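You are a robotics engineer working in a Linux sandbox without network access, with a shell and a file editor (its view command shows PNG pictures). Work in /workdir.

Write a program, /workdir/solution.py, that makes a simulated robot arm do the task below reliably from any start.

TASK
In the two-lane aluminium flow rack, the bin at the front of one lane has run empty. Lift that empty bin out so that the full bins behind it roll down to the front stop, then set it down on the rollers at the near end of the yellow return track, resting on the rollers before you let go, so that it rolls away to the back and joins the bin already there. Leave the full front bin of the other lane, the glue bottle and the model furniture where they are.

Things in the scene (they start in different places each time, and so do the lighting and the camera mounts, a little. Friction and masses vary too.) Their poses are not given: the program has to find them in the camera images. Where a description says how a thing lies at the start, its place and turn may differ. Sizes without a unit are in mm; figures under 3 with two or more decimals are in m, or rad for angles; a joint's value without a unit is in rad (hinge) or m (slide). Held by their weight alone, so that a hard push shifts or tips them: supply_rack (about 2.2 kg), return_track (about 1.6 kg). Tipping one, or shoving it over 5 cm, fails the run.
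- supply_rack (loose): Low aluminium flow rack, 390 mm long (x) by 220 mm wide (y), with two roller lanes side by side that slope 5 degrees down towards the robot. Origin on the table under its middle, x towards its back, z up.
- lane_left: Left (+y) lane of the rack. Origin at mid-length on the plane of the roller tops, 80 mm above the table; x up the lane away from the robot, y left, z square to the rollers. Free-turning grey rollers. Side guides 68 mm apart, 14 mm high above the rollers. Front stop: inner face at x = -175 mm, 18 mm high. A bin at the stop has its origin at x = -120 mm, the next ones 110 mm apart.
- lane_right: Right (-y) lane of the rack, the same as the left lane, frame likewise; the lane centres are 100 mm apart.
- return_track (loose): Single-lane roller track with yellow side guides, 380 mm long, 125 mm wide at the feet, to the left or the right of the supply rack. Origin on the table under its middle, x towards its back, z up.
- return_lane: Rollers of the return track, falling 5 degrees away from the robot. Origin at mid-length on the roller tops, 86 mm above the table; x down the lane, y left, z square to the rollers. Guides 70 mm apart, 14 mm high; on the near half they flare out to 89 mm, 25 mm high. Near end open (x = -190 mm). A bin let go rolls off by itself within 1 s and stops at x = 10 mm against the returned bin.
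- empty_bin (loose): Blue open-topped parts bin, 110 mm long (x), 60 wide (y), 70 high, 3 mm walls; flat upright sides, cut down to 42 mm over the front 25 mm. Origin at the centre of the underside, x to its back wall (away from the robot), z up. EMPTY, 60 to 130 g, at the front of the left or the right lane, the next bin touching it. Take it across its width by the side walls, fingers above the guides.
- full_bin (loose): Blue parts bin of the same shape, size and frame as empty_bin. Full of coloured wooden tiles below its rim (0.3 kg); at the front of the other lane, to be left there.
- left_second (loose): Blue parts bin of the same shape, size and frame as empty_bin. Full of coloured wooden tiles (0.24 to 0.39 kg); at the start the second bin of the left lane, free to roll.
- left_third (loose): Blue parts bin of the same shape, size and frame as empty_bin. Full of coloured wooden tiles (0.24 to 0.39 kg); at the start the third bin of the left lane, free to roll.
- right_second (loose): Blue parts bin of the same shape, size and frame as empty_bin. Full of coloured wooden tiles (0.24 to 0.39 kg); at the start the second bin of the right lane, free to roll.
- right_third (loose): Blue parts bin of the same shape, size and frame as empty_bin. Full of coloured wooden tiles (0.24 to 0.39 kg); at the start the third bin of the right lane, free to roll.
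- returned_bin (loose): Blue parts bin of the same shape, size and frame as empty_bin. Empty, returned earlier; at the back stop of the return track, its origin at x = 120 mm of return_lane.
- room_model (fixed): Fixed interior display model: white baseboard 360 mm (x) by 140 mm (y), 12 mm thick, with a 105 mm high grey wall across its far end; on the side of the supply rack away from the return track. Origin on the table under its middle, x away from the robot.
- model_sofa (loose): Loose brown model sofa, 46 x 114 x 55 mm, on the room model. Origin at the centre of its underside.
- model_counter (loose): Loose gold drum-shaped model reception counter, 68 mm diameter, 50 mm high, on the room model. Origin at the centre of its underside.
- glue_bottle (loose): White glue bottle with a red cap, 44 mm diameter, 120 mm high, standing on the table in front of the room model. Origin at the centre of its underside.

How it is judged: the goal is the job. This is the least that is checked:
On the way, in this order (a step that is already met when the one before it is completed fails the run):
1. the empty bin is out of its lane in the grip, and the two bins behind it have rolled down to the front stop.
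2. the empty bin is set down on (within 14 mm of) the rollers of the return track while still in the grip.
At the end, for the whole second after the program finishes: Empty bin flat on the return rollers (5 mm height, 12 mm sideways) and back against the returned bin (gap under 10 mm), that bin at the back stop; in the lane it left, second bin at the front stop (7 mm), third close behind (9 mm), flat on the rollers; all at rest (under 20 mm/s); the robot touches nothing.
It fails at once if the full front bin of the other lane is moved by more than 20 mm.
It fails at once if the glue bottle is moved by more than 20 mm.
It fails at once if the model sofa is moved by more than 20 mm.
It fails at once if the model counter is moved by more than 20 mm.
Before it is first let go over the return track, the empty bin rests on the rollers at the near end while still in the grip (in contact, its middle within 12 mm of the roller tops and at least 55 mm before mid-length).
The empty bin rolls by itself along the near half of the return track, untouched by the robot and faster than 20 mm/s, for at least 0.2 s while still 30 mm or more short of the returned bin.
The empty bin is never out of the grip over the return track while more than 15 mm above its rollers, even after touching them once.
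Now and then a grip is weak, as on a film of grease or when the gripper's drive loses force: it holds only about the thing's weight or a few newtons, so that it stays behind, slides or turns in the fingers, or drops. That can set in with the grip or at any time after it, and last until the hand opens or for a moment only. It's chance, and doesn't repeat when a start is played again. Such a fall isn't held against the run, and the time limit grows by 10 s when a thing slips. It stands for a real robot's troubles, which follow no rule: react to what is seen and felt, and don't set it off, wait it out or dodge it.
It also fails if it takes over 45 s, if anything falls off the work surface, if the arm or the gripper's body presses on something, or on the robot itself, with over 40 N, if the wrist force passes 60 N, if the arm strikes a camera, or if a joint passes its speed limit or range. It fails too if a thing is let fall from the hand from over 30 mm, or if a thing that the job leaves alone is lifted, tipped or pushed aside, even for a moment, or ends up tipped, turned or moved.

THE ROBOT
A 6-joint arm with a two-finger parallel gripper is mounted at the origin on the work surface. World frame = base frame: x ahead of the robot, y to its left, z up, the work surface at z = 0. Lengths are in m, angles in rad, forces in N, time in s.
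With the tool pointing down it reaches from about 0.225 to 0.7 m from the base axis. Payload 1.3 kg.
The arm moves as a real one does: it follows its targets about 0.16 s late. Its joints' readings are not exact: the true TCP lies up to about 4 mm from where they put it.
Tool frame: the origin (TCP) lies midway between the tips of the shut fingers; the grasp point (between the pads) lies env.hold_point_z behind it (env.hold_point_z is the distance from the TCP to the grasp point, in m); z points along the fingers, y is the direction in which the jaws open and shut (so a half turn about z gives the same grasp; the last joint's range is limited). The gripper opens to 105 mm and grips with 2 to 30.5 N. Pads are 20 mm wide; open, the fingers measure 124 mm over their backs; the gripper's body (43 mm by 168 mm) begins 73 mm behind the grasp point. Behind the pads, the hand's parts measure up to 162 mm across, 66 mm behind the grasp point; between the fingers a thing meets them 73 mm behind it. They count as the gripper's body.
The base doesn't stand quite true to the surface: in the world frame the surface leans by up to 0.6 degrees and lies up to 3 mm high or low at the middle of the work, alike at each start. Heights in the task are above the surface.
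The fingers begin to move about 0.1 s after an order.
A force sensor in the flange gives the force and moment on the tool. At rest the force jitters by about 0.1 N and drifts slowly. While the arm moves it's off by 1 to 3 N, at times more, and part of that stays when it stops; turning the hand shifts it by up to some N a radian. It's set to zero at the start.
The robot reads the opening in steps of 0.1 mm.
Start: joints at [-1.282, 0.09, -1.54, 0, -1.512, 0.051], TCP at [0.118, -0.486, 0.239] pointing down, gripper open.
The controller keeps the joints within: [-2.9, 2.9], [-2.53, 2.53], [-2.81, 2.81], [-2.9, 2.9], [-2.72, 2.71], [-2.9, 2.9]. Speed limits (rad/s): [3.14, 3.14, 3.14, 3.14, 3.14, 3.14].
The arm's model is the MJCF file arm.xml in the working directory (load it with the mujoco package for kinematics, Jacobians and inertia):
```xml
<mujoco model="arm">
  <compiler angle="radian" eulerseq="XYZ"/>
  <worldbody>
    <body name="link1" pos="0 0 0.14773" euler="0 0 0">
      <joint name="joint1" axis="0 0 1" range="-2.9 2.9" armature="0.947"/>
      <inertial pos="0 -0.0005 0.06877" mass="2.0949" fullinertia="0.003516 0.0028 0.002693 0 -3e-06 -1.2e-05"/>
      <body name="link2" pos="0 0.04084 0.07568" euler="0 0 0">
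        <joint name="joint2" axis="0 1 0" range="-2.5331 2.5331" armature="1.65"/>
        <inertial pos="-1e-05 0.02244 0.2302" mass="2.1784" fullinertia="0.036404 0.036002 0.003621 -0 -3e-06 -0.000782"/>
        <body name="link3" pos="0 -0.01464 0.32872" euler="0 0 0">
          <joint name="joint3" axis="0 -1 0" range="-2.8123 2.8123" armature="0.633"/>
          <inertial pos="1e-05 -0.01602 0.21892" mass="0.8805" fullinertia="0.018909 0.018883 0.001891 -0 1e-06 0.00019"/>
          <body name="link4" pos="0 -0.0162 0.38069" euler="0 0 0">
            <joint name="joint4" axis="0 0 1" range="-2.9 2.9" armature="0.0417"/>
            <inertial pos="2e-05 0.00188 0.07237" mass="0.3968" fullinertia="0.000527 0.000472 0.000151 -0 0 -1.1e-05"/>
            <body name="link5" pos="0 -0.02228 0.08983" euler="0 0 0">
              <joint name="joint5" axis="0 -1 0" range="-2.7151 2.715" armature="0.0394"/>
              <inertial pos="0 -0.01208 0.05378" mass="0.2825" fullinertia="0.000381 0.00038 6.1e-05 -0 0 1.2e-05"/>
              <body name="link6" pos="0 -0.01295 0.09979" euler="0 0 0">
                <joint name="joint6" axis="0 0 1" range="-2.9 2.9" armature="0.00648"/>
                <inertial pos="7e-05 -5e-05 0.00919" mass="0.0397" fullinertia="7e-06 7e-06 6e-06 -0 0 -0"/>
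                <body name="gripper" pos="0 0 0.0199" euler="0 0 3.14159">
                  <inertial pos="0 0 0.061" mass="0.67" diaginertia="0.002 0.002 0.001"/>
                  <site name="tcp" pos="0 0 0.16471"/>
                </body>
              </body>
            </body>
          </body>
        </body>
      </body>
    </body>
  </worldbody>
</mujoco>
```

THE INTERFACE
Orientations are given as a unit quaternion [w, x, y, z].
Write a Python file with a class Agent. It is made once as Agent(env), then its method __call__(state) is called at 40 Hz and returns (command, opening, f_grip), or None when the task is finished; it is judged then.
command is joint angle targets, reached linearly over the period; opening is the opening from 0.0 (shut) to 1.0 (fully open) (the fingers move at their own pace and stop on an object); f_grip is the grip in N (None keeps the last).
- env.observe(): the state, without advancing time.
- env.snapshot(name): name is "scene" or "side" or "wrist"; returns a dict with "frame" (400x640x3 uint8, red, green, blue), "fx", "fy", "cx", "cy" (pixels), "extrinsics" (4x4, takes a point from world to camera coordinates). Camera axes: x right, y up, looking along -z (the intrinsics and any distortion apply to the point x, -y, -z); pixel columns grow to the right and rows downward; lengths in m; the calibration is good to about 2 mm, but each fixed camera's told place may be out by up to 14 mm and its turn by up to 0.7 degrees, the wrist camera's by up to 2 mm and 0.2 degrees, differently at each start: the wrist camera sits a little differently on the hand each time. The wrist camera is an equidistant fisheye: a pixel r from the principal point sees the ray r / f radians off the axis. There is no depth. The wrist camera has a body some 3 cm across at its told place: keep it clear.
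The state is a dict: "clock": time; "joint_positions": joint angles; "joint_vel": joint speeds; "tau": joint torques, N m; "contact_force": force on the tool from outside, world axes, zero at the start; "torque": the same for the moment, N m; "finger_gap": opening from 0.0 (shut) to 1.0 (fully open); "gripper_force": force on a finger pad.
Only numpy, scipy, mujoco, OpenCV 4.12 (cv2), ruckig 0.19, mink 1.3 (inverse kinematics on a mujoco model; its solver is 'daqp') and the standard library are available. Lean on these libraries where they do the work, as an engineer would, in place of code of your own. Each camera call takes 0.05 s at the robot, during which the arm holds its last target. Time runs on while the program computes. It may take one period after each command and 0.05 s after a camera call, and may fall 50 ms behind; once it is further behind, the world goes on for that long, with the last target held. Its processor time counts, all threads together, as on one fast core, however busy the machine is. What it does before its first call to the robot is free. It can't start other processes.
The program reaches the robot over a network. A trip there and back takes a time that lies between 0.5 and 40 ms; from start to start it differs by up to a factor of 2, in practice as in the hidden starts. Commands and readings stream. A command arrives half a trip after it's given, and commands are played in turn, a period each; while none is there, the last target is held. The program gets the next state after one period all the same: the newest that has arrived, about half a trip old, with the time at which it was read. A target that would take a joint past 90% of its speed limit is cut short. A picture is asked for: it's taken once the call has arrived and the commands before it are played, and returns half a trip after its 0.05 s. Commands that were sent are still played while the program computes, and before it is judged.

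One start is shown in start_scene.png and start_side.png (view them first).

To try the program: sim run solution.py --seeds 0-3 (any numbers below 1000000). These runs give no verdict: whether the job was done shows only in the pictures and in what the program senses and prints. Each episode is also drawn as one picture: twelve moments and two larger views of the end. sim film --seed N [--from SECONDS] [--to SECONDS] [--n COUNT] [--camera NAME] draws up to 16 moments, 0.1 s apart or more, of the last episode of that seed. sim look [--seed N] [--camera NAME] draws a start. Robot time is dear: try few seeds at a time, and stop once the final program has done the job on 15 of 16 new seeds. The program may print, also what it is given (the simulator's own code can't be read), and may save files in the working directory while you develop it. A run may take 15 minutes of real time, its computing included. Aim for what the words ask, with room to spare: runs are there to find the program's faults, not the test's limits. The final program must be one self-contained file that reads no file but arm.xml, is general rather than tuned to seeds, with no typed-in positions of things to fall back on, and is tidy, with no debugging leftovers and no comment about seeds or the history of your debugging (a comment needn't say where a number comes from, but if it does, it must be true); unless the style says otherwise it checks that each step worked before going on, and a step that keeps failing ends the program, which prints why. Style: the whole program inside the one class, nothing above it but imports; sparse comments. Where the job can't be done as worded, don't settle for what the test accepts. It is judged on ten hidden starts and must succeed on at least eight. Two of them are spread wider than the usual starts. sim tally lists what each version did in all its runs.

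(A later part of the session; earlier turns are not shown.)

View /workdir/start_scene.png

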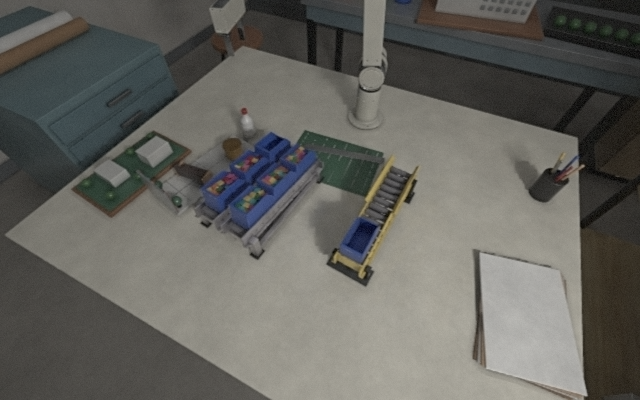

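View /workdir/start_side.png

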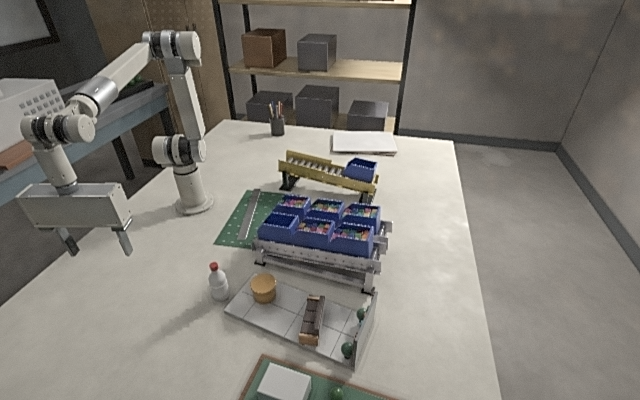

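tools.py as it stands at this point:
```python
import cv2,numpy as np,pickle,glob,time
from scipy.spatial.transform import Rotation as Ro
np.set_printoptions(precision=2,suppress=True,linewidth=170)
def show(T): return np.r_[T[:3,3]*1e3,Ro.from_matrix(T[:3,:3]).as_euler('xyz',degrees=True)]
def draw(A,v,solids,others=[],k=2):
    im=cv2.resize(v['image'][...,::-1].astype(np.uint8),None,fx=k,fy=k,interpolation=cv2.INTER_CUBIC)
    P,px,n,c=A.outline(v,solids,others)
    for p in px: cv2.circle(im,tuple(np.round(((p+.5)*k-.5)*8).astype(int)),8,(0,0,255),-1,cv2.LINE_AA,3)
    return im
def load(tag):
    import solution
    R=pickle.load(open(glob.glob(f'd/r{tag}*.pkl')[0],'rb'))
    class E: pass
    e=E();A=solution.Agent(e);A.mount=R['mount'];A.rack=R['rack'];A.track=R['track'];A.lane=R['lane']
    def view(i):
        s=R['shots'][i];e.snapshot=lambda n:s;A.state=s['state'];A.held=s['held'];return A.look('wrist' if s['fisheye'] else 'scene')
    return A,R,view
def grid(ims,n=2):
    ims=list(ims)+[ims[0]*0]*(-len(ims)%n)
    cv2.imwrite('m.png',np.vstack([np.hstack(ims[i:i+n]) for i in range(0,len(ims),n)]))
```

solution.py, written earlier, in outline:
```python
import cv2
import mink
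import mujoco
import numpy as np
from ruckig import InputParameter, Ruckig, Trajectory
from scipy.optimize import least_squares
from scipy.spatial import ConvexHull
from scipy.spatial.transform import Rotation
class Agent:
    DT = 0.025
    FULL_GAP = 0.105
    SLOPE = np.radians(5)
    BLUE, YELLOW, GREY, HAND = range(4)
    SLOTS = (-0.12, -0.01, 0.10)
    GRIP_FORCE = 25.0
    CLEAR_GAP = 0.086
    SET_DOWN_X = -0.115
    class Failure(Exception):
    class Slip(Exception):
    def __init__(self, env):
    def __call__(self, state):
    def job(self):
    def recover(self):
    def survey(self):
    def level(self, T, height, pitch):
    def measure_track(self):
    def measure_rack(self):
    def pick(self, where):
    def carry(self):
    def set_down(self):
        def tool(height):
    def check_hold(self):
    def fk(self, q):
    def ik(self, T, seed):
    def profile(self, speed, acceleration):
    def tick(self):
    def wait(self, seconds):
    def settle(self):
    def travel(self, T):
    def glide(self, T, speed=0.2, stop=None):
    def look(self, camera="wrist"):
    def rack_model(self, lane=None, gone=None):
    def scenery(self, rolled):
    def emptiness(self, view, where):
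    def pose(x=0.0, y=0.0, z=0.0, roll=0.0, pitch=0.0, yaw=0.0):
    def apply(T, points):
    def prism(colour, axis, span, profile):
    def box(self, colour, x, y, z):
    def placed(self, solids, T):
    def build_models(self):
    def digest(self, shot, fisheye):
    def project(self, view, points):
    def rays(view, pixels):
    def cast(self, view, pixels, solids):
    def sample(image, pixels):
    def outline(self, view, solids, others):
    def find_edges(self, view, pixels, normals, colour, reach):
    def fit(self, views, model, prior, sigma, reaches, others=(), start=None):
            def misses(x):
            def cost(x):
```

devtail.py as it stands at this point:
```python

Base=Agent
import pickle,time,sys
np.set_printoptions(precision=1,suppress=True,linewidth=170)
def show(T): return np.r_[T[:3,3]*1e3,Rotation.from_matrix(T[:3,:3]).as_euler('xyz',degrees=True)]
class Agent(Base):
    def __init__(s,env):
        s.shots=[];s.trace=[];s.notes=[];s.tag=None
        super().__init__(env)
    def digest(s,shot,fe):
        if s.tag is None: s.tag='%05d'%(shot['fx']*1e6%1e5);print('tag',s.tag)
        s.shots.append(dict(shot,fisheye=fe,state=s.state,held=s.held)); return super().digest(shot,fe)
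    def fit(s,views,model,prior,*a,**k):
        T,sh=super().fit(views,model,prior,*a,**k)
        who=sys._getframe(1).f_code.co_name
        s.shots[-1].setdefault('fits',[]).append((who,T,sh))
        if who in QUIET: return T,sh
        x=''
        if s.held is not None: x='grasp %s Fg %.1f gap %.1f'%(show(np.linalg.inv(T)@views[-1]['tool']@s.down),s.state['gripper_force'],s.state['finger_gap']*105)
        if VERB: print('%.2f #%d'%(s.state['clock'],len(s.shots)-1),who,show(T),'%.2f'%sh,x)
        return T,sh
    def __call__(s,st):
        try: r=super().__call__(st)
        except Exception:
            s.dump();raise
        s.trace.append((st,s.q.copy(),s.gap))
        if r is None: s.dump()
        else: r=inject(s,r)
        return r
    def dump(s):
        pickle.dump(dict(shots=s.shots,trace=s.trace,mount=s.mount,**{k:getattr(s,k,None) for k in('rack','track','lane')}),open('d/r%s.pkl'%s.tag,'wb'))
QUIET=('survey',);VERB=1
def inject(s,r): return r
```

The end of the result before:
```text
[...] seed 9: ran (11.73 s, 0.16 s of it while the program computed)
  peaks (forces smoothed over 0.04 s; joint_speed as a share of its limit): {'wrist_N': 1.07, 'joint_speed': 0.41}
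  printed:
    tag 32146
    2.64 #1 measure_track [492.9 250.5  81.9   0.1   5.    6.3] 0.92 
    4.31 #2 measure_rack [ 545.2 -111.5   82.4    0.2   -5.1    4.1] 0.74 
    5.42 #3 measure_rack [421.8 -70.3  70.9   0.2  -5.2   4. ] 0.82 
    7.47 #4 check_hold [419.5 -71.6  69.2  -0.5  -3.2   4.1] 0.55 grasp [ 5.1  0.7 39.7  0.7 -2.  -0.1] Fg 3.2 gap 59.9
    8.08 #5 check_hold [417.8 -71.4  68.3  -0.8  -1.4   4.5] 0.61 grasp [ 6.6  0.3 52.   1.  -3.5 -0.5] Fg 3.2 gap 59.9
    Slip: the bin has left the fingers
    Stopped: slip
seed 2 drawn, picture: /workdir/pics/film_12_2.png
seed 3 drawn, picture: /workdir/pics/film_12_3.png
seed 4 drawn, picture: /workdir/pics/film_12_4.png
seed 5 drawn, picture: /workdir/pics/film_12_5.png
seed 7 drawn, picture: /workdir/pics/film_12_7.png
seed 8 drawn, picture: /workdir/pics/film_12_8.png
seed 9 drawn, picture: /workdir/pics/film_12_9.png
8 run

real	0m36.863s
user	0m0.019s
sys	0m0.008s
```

```bash
cd /workdir; sed -i "s/shot\['fx'\]\*1e6%1e5/abs(shot['extrinsics'][0][3])*1e8%1e5/" devtail.py; cat solution.py devtail.py > dev.py; sim run dev.py --seeds 3,4,6 | grep -E "seed|tag|survey|#8"; ls d
```

```text
seed 3: ran (15.79 s, 0.16 s of it while the program computed)
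    tag 07462
    10.27 #8 check_hold [ 497.  -223.6  112.9   -0.1   14.2   -5.7] 0.66 grasp [10.5  0.7 35.1  0.3 -9.6  0.2] Fg 25.0 gap 59.8
seed 4: ran (15.72 s, 0.16 s of it while the program computed)
    tag 84661
    10.23 #8 check_hold [ 469.2 -344.2  109.5    0.1   10.5   -5.9] 0.88 grasp [ 9.4 -0.8 35.  -0.2 -9.7  0.1] Fg 25.0 gap 59.8
seed 6: ran (1.52 s, 0.16 s of it while the program computed)
    tag 66415
seed 3 drawn, picture: /workdir/pics/film_15_3.png
seed 4 drawn, picture: /workdir/pics/film_15_4.png
p17992239552.pkl
q17992240719.pkl
r07462.pkl
r32146.pkl
r66415.pkl
r84661.pkl
r922428246.pkl
```

```bash
cd /workdir; cat > t6.py <<'E'
from tools import *
A,R,view=load('66415');v=view(0);print([(show(f[1]),f[2]) for f in R['shots'][0]['fits']])
ims=[draw(A,v,A.placed(A.rack_model(),A.rack)+A.placed(A.track_model+A.returned_model,A.track))[:,200:1100]]
ims.append(cv2.resize(np.dstack([v['maps'][0],v['maps'][1],v['maps'][1]])*255,None,fx=2,fy=2).astype(np.uint8)[:,200:1100])
for t,ii in(('07462',(7,8)),('84661',(7,8))):
  A,R,view=load(t)
  for i in ii:
    v=view(i);T=R['shots'][i]['fits'][-1][1];ims.append(draw(A,v,A.placed(A.bin,T))[:,200:1100])
grid(ims)
E
python t6.py
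```

View /workdir/m.png

```text
[(array([609.14,  -2.36,  79.55,   0.13,  -5.07,  -1.84]), np.float64(0.7975708502024291)), (array([ 673.93, -477.32,   82.45,    0.57,    4.97,  -41.44]), np.float64(0.07754010695187166))]
```

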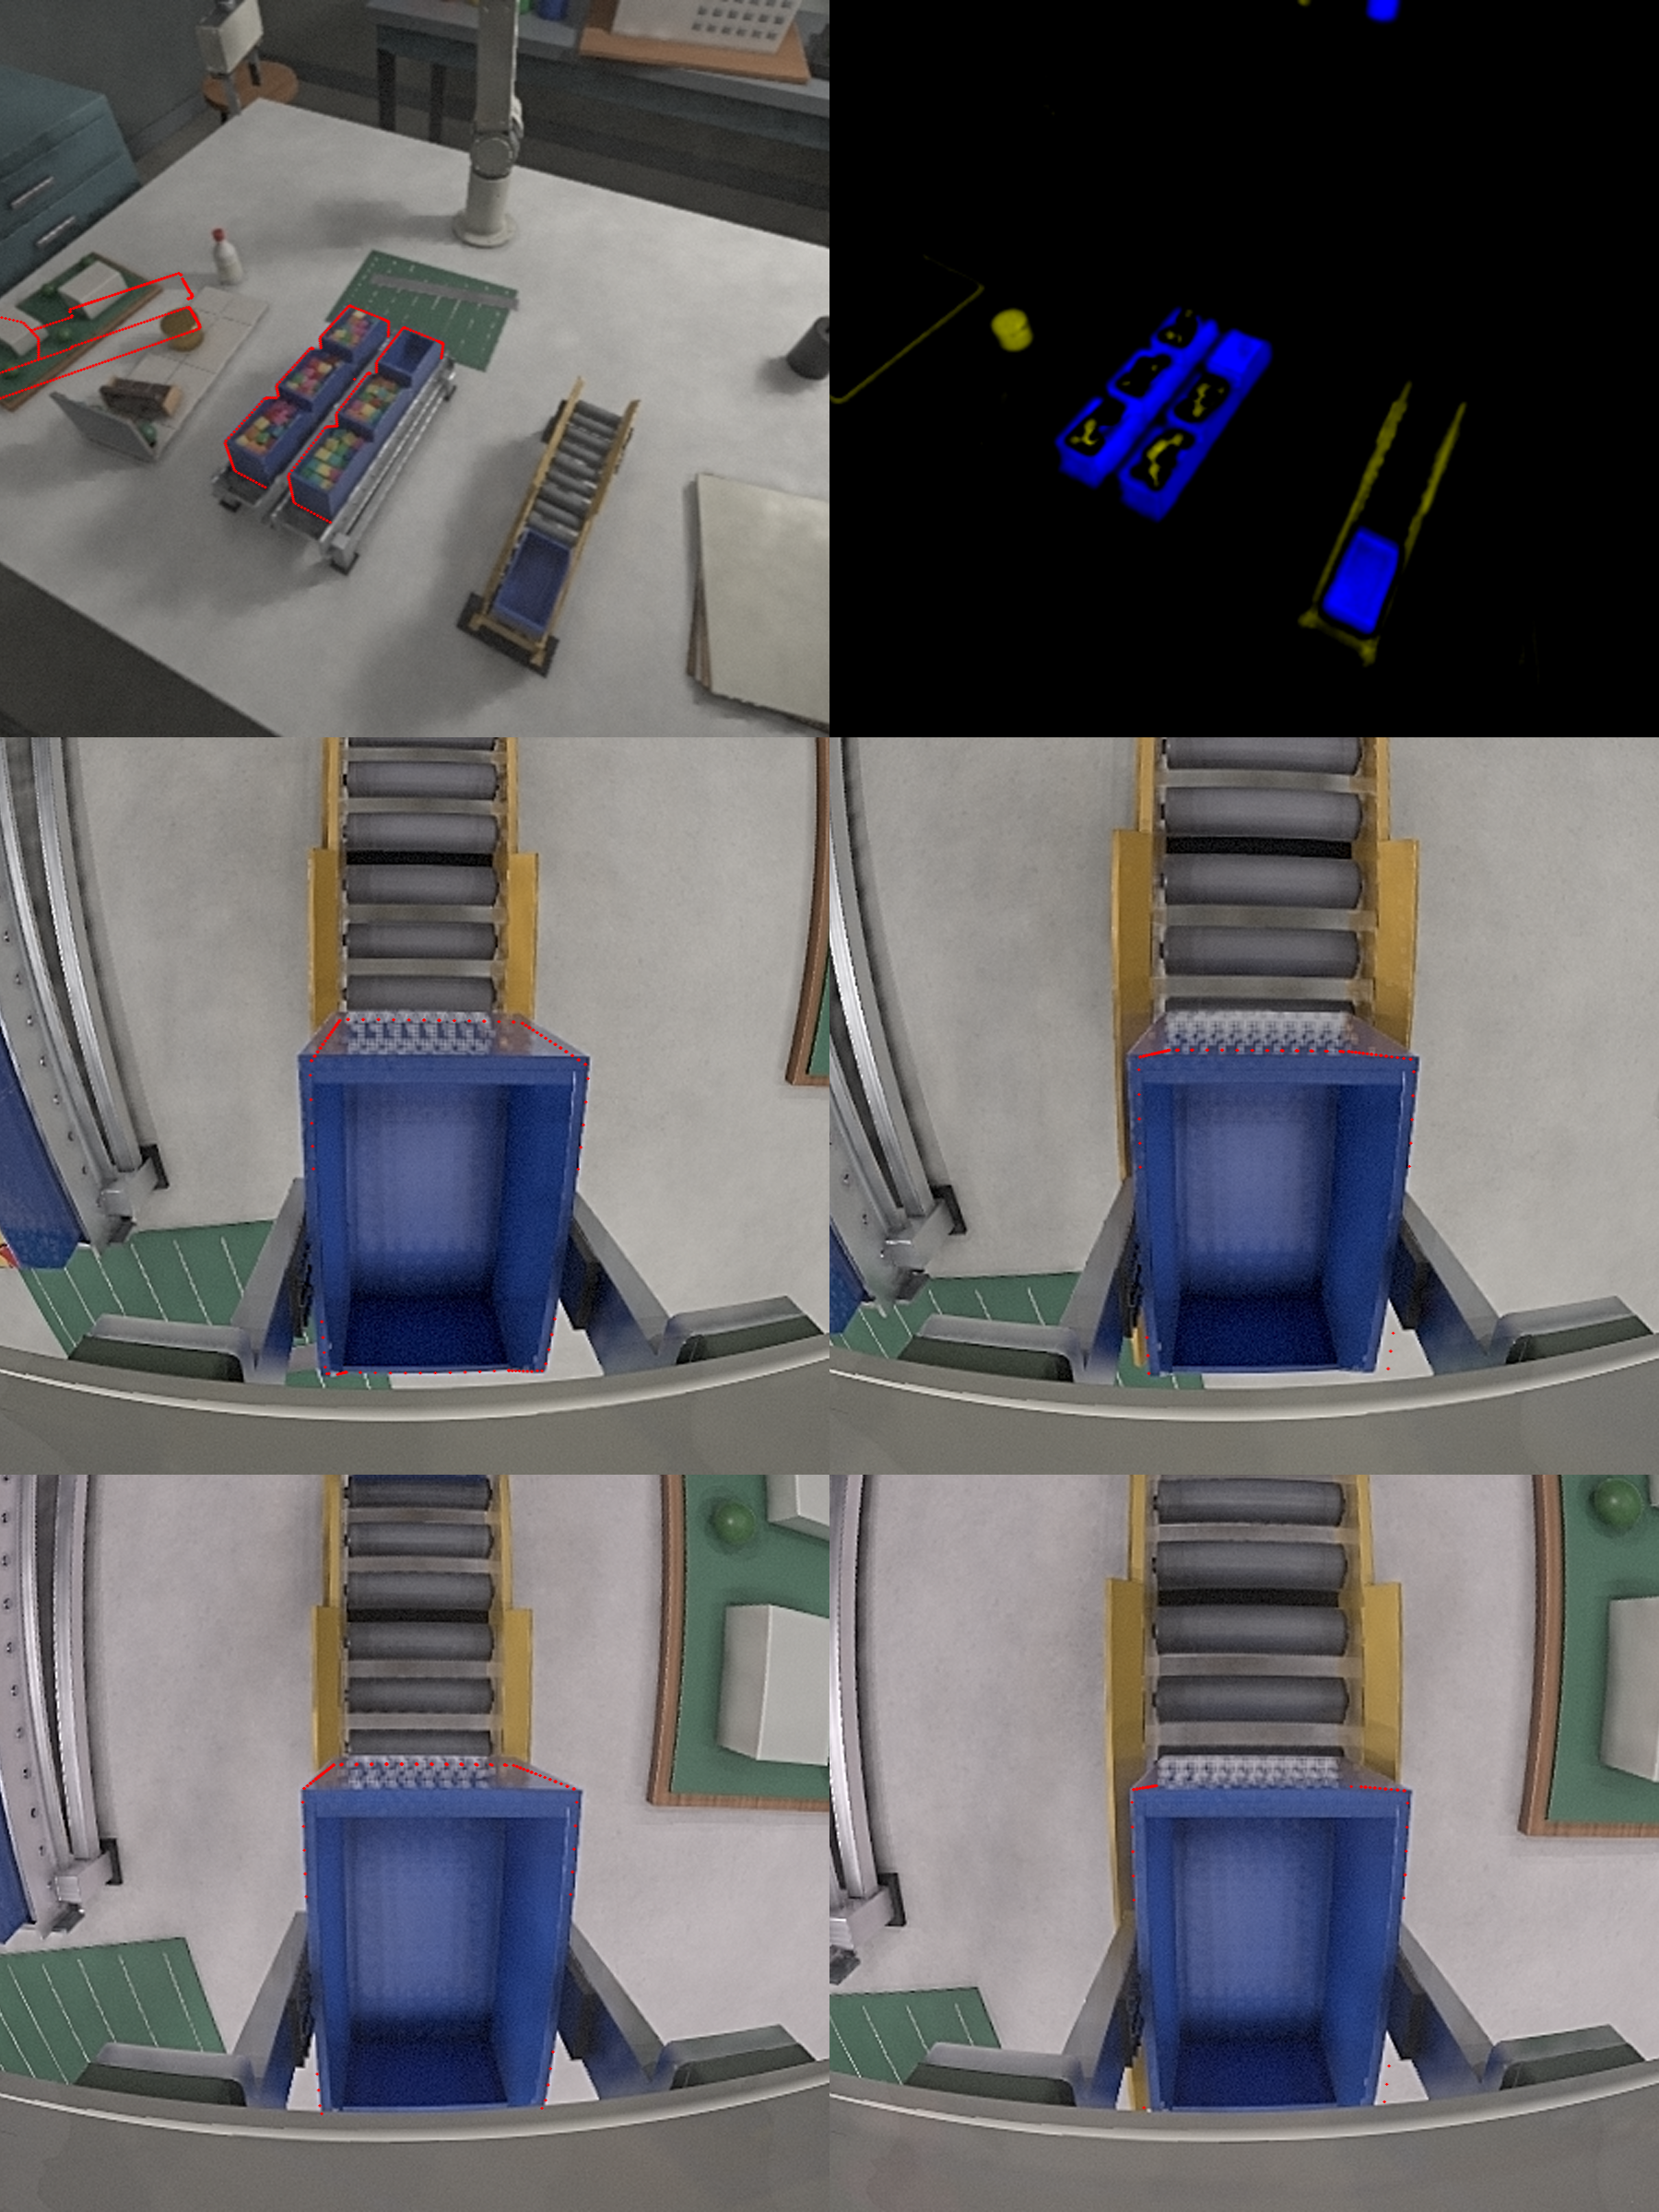

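```bash
cd /workdir; cat > ext.py <<'E'
import solution
from solution import *
from scipy.optimize import differential_evolution
class Agent(solution.Agent):
    LIP=48
    def build_models(self):
        super().build_models()
        X, Y, Z, ramp = *np.eye(3), np.array([-0.75, 0, 0.66])
        creases = [((55, -30, 70), (55, 30, 70), X, Z), ((self.LIP, -27, 70), (self.LIP, 27, 70), Z, Z),
                   ((-55, -30, 42), (-55, 30, 42), -X, Z),
                   ((55, -30, 0), (55, 30, 0), X, -Z), ((-55, -30, 0), (-55, 30, 0), -X, -Z)]
        for s in (-1, 1):
            y, out = 30 * s, s * Y
            creases += [((-30, y, 70), (12, y, 70), out, Z), ((12, y, 70), (55, y, 70), out, Z),
                        ((-30, 27 * s, 70), (self.LIP, 27 * s, 70), Z, Z), ((-55, y, 42), (-30, y, 70), out, ramp),
                        ((-55, y, 0), (0, y, 0), out, -Z), ((0, y, 0), (55, y, 0), out, -Z),
                        ((55, y, 0), (55, y, 70), out, X), ((-55, y, 0), (-55, y, 42), out, -X)]
        a, b, *faces = (np.array(c, float) for c in zip(*creases))
        self.creases = (a[:, None] + (b - a)[:, None] * np.linspace(0.06, 0.94, 7)[:, None]) / 1000
        self.crease_faces = np.array(faces)
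        self.core = np.array([(x, y, z) for x in np.linspace(-.046, .046, 6) for y in (-.023, 0, .023)
                              for z in (.008, .035, .062) if x > -.03 or z < .05])

    def prepare(self, view):
        soft = cv2.GaussianBlur(view["image"], (0, 0), 0.9)
        gx, gy = (cv2.Sobel(soft, cv2.CV_32F, *d, scale=1 / 8) for d in ((1, 0), (0, 1)))
        field = np.dstack([(gx * gx - gy * gy).sum(2), 2 * (gx * gy).sum(2)])
        strength = np.sqrt(np.linalg.norm(field, axis=2)) + 1e-6
        blue = np.clip(2 * view["maps"][self.BLUE], 0, 1)
        free = np.ones(blue.shape, np.float32)
        for solid in view["hand"]:
            cv2.fillConvexPoly(free, cv2.convexHull(self.project(view, solid["points"]).round().astype(np.int32)), 0)
        weight = cv2.dilate(blue, np.ones((5, 5))) / (strength * (strength + 12))
        field *= weight[..., None]
        view["fields"] = {s: cv2.GaussianBlur(field, (0, 0), s) * (1 + s / 4) for s in (3, 0.5)}
        view["stray"] = cv2.GaussianBlur((1 - blue) * free, (0, 0), 1.5)
        view["free"]=free

    def agreement(self, view, R, p, blur):
        """How well bins at the poses (R, p) agree with a picture."""
        count = len(R)
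        def pixels(points):
            return self.project(view, points.reshape(-1, 3) @ R.transpose(0, 2, 1) + p[:, None])
        eye = np.einsum("kji,kj->ki", R, view["origin"] - p)
        sight = eye[:, None] - self.creases[:, 3]
        visible = (np.einsum("kei,fei->fke", sight, self.crease_faces) > 0).any(0)
        at = pixels(self.creases)
        along = np.gradient(at.reshape(count, -1, 7, 2), axis=2)
        length = np.linalg.norm(along, axis=3) + 1e-6
        field = self.sample(view["fields"][blur], at).reshape(along.shape)
        u, v = along[..., 0], along[..., 1]
        response = (field[..., 0] * (v * v - u * u) - 2 * field[..., 1] * u * v) / length ** 2
        size = view["f"][0] / np.linalg.norm(eye - [0, 0, 0.035], axis=1)
        edges = ((response - 0.1) * length * visible[..., None]).sum((1, 2)) / (0.4 * size)
        return edges - 2*self.sample(view["stray"], pixels(self.core)).mean(1)

    def search(self, views, guess, low, high, blur, rounds=30, pivot=(0,0,0.035)):
        pivot=np.array(pivot)
        def poses(x):
            turn = Rotation.from_euler("xyz", x[:, 3:], degrees=True).as_matrix()
            return guess[:3, :3] @ turn, self.apply(guess, pivot + x[:, :3] / 1000 - turn @ pivot)
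        def cost(x):
            return -sum(self.agreement(view, *poses(x.T), blur) for view in views) / len(views)
        best = differential_evolution(cost, list(zip(low, high)), x0=np.zeros(6), maxiter=rounds, popsize=12, tol=0, mutation=(0.3,0.8), recombination=0.9,
                                      rng=0, polish=False, vectorized=True, updating="deferred")
        T = np.eye(4)
        (T[:3, :3],), (T[:3, 3],) = poses(best.x[None])
        return T, -best.fun
E
cat > t7.py <<'E'
from tools import *
import solution,ext
solution.Agent=ext.Agent
def drawb(A,v,T,k=2):
    im=cv2.resize(v['image'][...,::-1].astype(np.uint8),None,fx=k,fy=k,interpolation=cv2.INTER_CUBIC)
    eye=np.linalg.inv(T)@np.r_[v['origin'],1]
    vis=(np.einsum('ei,fei->fe',eye[:3]-A.creases[:,3],A.crease_faces)>0).any(0)
    for p in A.project(v,A.apply(T,A.creases[vis].reshape(-1,3))): cv2.circle(im,tuple(np.round(((p+.5)*k-.5)*8).astype(int)),12,(0,0,255),-1,cv2.LINE_AA,3)
    return im
if __name__=='__main__':
 ims=[]
 for t in('07462','84661','9224','32146'):
  A,R,view=load(t)
  for i in range(4,10 if t!='32146' else 7):
    v=view(i);t0=time.time();A.prepare(v);g=v['tool']@np.linalg.inv(A.grasp)
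    T,s=A.search([v],g,[-20,-3,-35,-1,-35,-1],[20,3,10,1,35,1],3)
    T2,s2=A.search([v],T,[-4,-2,-5,-.7,-5,-.7],[4,2,5,.7,5,.7],.5,20)
    print(t,i,show(np.linalg.inv(T)@v['tool']@A.down),round(s,2),show(np.linalg.inv(T2)@v['tool']@A.down),round(s2,2),round(time.time()-t0,2))
    if i in(5,8): ims.append(drawb(A,v,T2)[200:,350:950])
 grid(ims,3)
E
python t7.py
```

View /workdir/m.png

```text
07462 4 [ 2.96 -0.21 37.5   0.97  0.1  -0.01] 0.67 [ 2.4   0.24 38.03  1.27  1.25 -0.36] 0.67 0.09
07462 5 [ 2.13 -0.49 36.81  0.4   1.18 -0.07] 0.62 [ 2.16 -0.48 37.62 -0.26  1.43  0.  ] 0.65 0.09
07462 6 [ 3.02 -0.15 37.67  0.99  0.35  0.23] 0.57 [ 2.35  0.25 37.82  1.54  1.19  0.08] 0.64 0.09
07462 7 [ 2.82 -0.42 37.22  0.37  0.59  0.11] 0.57 [ 3.21 -0.26 36.88  0.74 -0.01 -0.04] 0.62 0.09
07462 8 [ 3.12 -0.63 37.43  0.09  0.15  0.1 ] 0.53 [ 3.1  -0.45 36.57  0.49  0.48 -0.17] 0.56 0.09
07462 9 [ 3.33 -0.25 37.56  0.78 -1.03 -0.  ] 0.61 [ 2.68 -0.09 36.32  0.99 -1.15 -0.19] 0.66 0.09
84661 4 [ 3.92 -0.39 38.81  0.46  0.12 -0.46] 0.61 [ 3.4  -0.48 39.02  0.14  1.2  -0.5 ] 0.67 0.09
84661 5 [ 5.32 -0.25 41.2   0.43 -2.38  0.06] 0.65 [ 4.97 -0.36 40.1  -0.07 -2.42  0.5 ] 0.66 0.09
84661 6 [ 4.52 -0.63 40.32  0.03 -2.44  0.14] 0.6 [ 4.49 -0.68 39.62 -0.04 -2.71 -0.08] 0.71 0.09
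84661 7 [ 4.69 -0.73 40.23 -0.39 -2.34  0.17] 0.61 [ 4.47 -0.89 39.46 -0.36 -2.57 -0.01] 0.63 0.09
84661 8 [ 4.3  -0.47 39.89  0.11 -2.31 -0.08] 0.63 [ 4.06 -0.41 39.26  0.74 -2.73 -0.15] 0.72 0.09
84661 9 [ 3.76 -0.15 39.64  1.01 -4.   -0.39] 0.66 [ 3.05 -0.11 38.86  1.43 -3.71 -0.38] 0.69 0.09
9224 4 [ 5.96  0.27 42.17  0.27 -1.85 -0.07] 0.8 [ 3.84  0.29 40.87  0.79  0.78 -0.17] 0.79 0.09
9224 5 [ 4.61  0.06 40.79  0.09 -0.04 -0.18] 0.8 [ 5.06  0.38 40.38  0.78 -0.57 -0.23] 0.83 0.09
9224 6 [ 4.61  0.22 40.86  0.6  -0.23 -0.01] 0.73 [ 4.54  0.48 39.82  0.98 -0.58 -0.2 ] 0.8 0.09
9224 7 [ 4.42 -0.12 40.48 -0.16 -0.05 -0.23] 0.72 [ 4.32 -0.07 39.76 -0.2  -0.46 -0.16] 0.75 0.09
9224 8 [ 4.63  0.05 40.73  0.3  -0.15 -0.49] 0.8 [ 4.22  0.03 39.48  0.11 -0.41 -0.39] 0.85 0.09
9224 9 [ 4.7  -0.02 40.7   0.26 -0.04 -0.29] 0.78 [ 4.24  0.13 39.51  0.37 -0.19 -0.42] 0.83 0.09
32146 4 [ 5.02  0.36 39.26  0.   -1.51 -0.26] 0.67 [ 3.98  0.09 37.92 -0.07 -0.08  0.04] 0.69 0.09
32146 5 [ 6.88  0.63 51.69  0.73 -1.38 -0.17] 0.69 [ 5.74  0.41 49.27  1.1  -0.07  0.11] 0.67 0.09
32146 6 [ 5.33 -2.   73.25 -0.03 -2.36 -0.25] 0.56 [ 5.96 -2.26 76.58  0.54 -0.9  -0.04] 0.58 0.09
```

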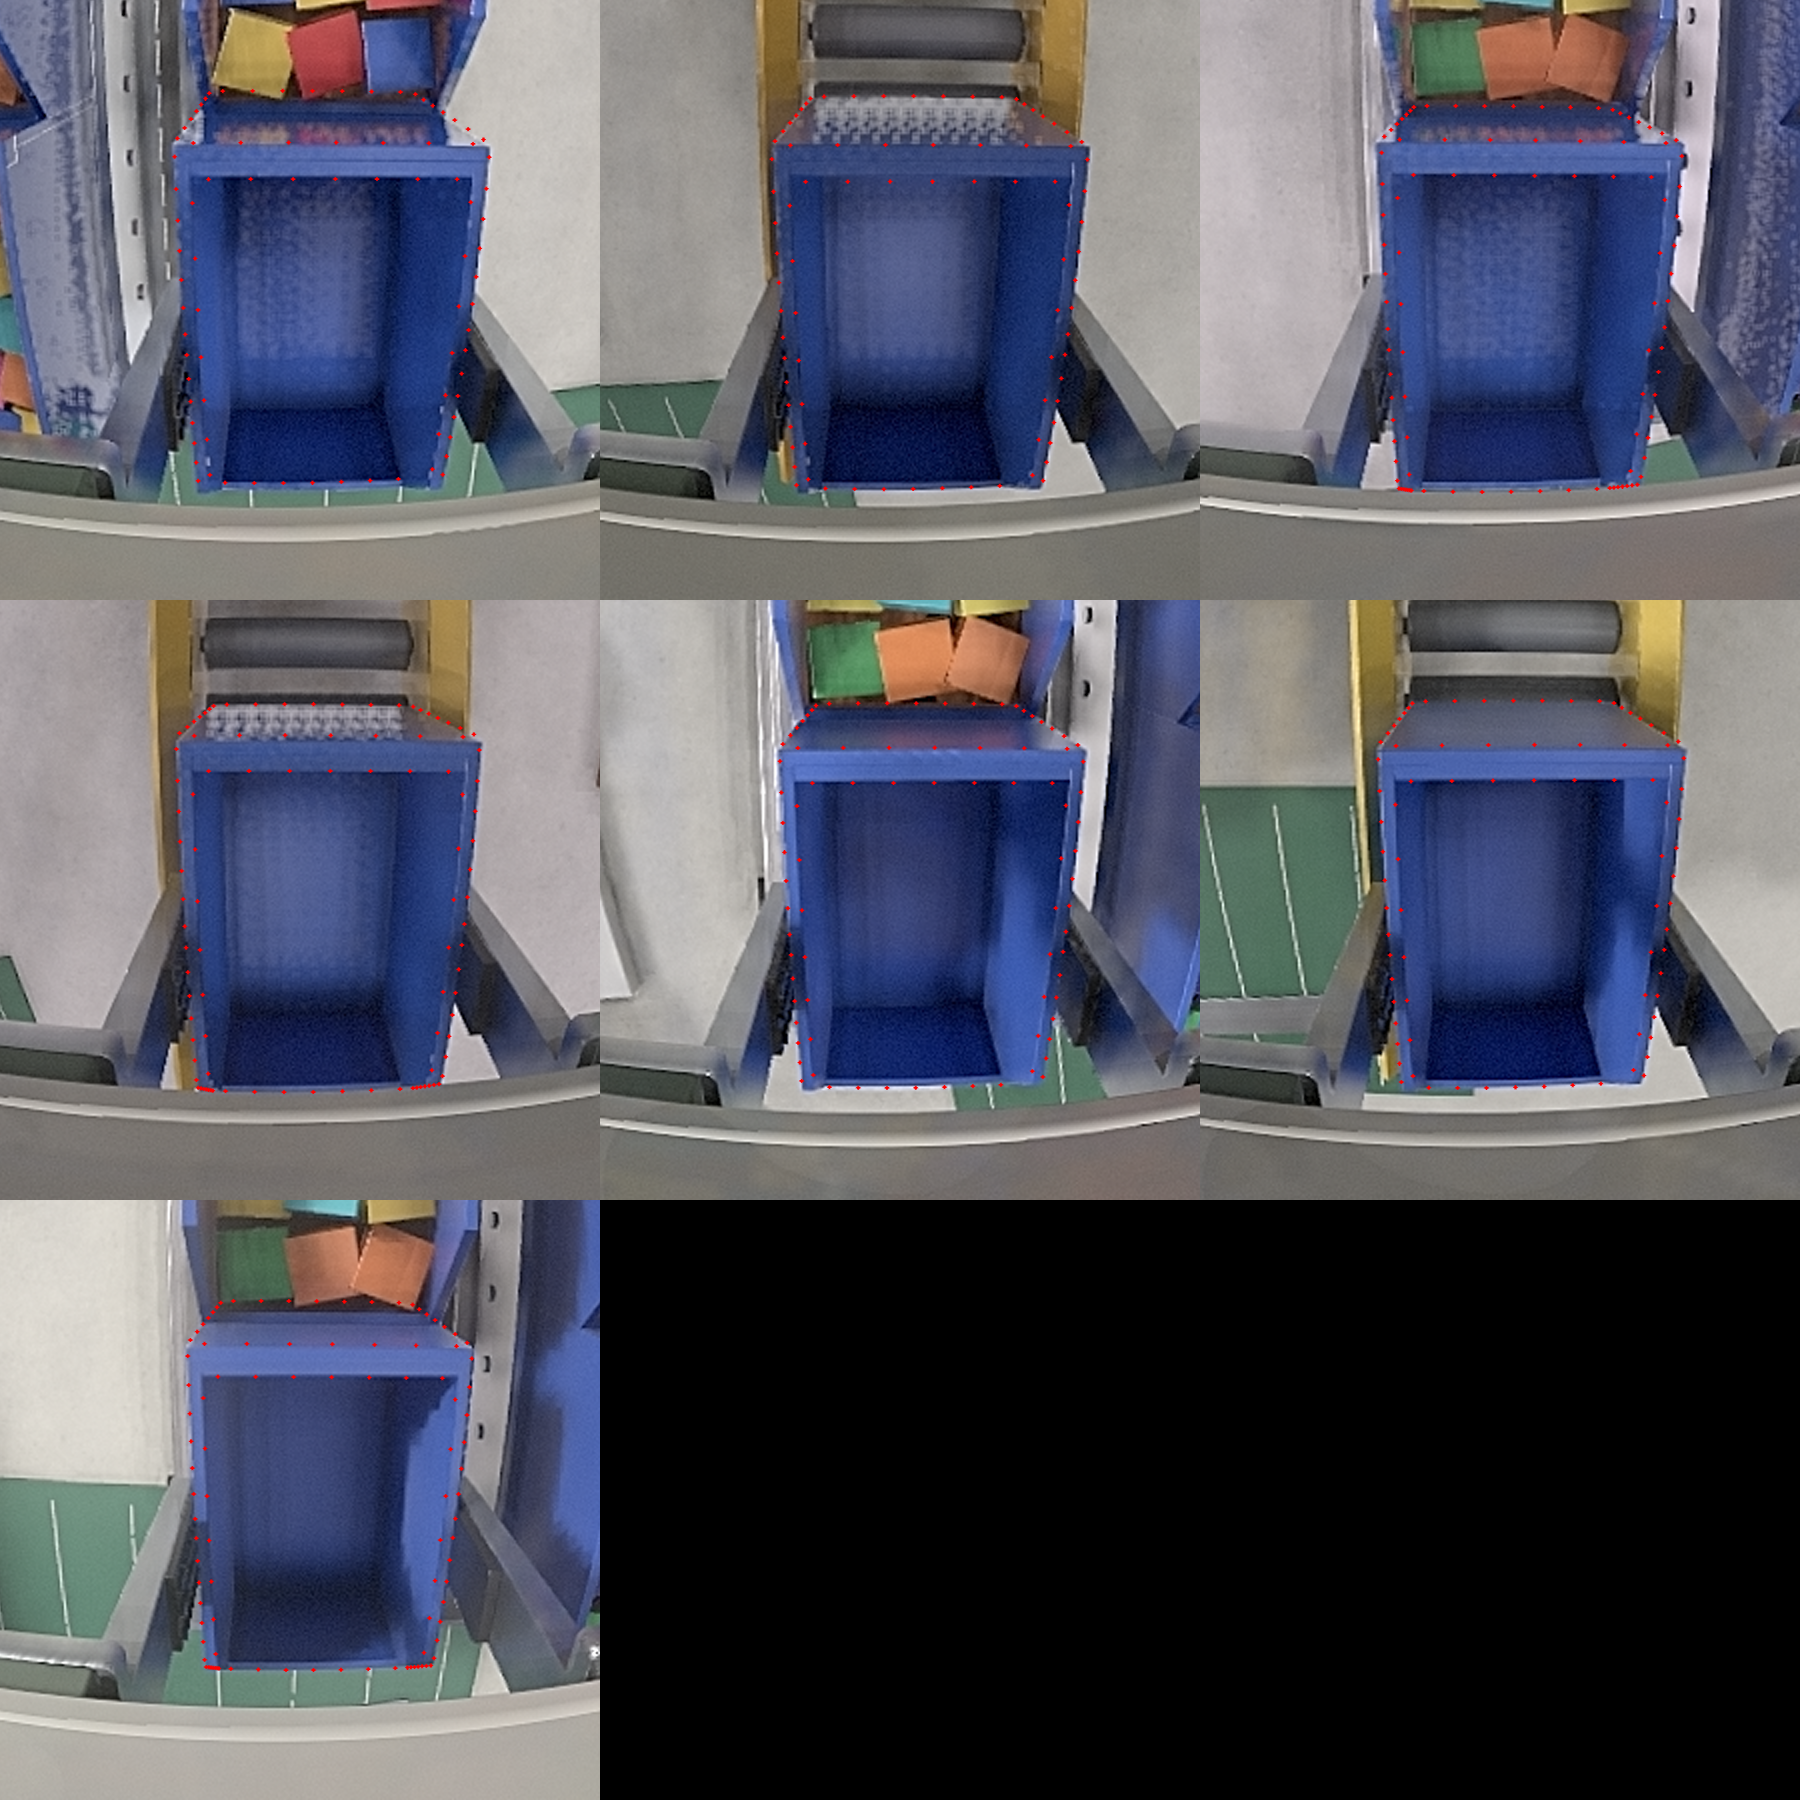

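```bash
cd /workdir; cat > drop.py <<'E'
import mujoco,numpy as np,collections,sys
from scipy.spatial.transform import Rotation as Ro
rng=np.random.default_rng(0)
def box(x,y,z,e=''): 
    c=[(a+b)/2e3 for a,b in(x,y,z)];s=[abs(a-b)/2e3 for a,b in(x,y,z)]
    return f'<geom type="box" pos="{c[0]} {c[1]} {c[2]}" size="{s[0]} {s[1]} {s[2]}" {e}/>'
def binx(dx=0,dy=0,full=False):
    B=lambda x,y,z:box((x[0]+dx,x[1]+dx),(y[0]+dy,y[1]+dy),z)
    return B((-55,55),(-30,30),(0,40 if full else 3))+B((52,55),(-30,30),(0,70))+B((-55,-52),(-30,30),(0,42))+''.join(B((-30,55),(27*s,30*s),(0,70))+B((-55,-30),(27*s,30*s),(0,42)) for s in(-1,1))
def lane(dy): return box((-190,190),(dy-34,dy+34),(-20,0),'friction=".2" priority="1"')+''.join(box((-190,190),(dy+35*s,dy+38*s),(-28,14))+box((-190,190),(dy+35*s,dy+46*s),(-28,-26)) for s in(-1,1))
res=collections.Counter();N=400
for k in range(N):
    D=rng.uniform(.26,.39);dx=rng.uniform(-.09,.03);ly=rng.choice([-50,50]);mu=rng.uniform(.35,.8)
    fl=''.join(f'<geom type="box" pos="-.095 {s*.040} .019" size=".095 .0075 .001" euler="{s*49} 0 0"/>' for s in(-1,1))
    xml=f'''<mujoco><option timestep=".001" cone="elliptic"/><default><geom friction="{mu}" solref=".006 1"/></default><worldbody><geom type="plane" size="2 2 1"/>
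    <body pos="0 0 .08" euler="0 -5 0">{lane(50)+lane(-50)+box((-180,-175),(-90,90),(-25,18))+box((-160,-140),(-105,105),(-70,-28))}{''.join(binx(x,y,1) for x in(-120,-10,100) for y in(-50,50) if (x,y)!=(100,ly))}</body>
    <body pos="{dx} {D} .086" euler="0 5 0">{lane(0)+fl+binx(120)+box((-165,-150),(-55,55),(-100,-20))}</body><body><freejoint/>{binx()}</body></worldbody></mujoco>'''
    m=mujoco.MjModel.from_xml_string(xml);d=mujoco.MjData(m)
    a=np.array([-.126,ly/1e3,.167]);b=np.array([dx-.108,D,.168]);u=rng.uniform();T=float(sys.argv[1])
    s=u*u*(3-2*u);d.qpos[:3]=a+(b-a)*s;d.qvel[:3]=(b-a)*6*u*(1-u)/T;d.qpos[3:]=Ro.from_euler('y',-5+10*s+rng.normal()*3,degrees=True).as_quat(scalar_first=True)
    mujoco.mj_step(m,d,1800)
    R=d.xmat[-1].reshape(3,3);c=d.xipos[-1];t=np.degrees(np.arccos(R[2,2]))
    kind='up' if t<15 else 'lean' if t<50 else 'down' if t>135 else 'end' if abs(R[2,0])>.7 else 'side'
    pl='rack' if abs(c[1])<.1 and c[2]>.07 else 'track' if abs(c[1]-D)<.06 and c[2]>.07 else 'gap' if .1<c[1]<D else 'outside'
    res[pl,kind]+=1
for k,v in sorted(res.items()):print(k,'%.0f%%'%(100*v/N))
E
for T in 1.1 2.2; do echo T $T; python drop.py $T; done
```

```text
T 1.1
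('gap', 'down') 5%
('gap', 'side') 13%
('gap', 'up') 24%
('rack', 'lean') 11%
('rack', 'side') 0%
('rack', 'up') 11%
('track', 'lean') 4%
('track', 'side') 7%
('track', 'up') 24%
T 2.2
('gap', 'down') 4%
('gap', 'end') 0%
('gap', 'side') 13%
('gap', 'up') 26%
('outside', 'down') 0%
('outside', 'side') 0%
('rack', 'lean') 11%
('rack', 'side') 2%
('rack', 'up') 14%
('track', 'lean') 4%
('track', 'side') 8%
('track', 'up') 18%
```

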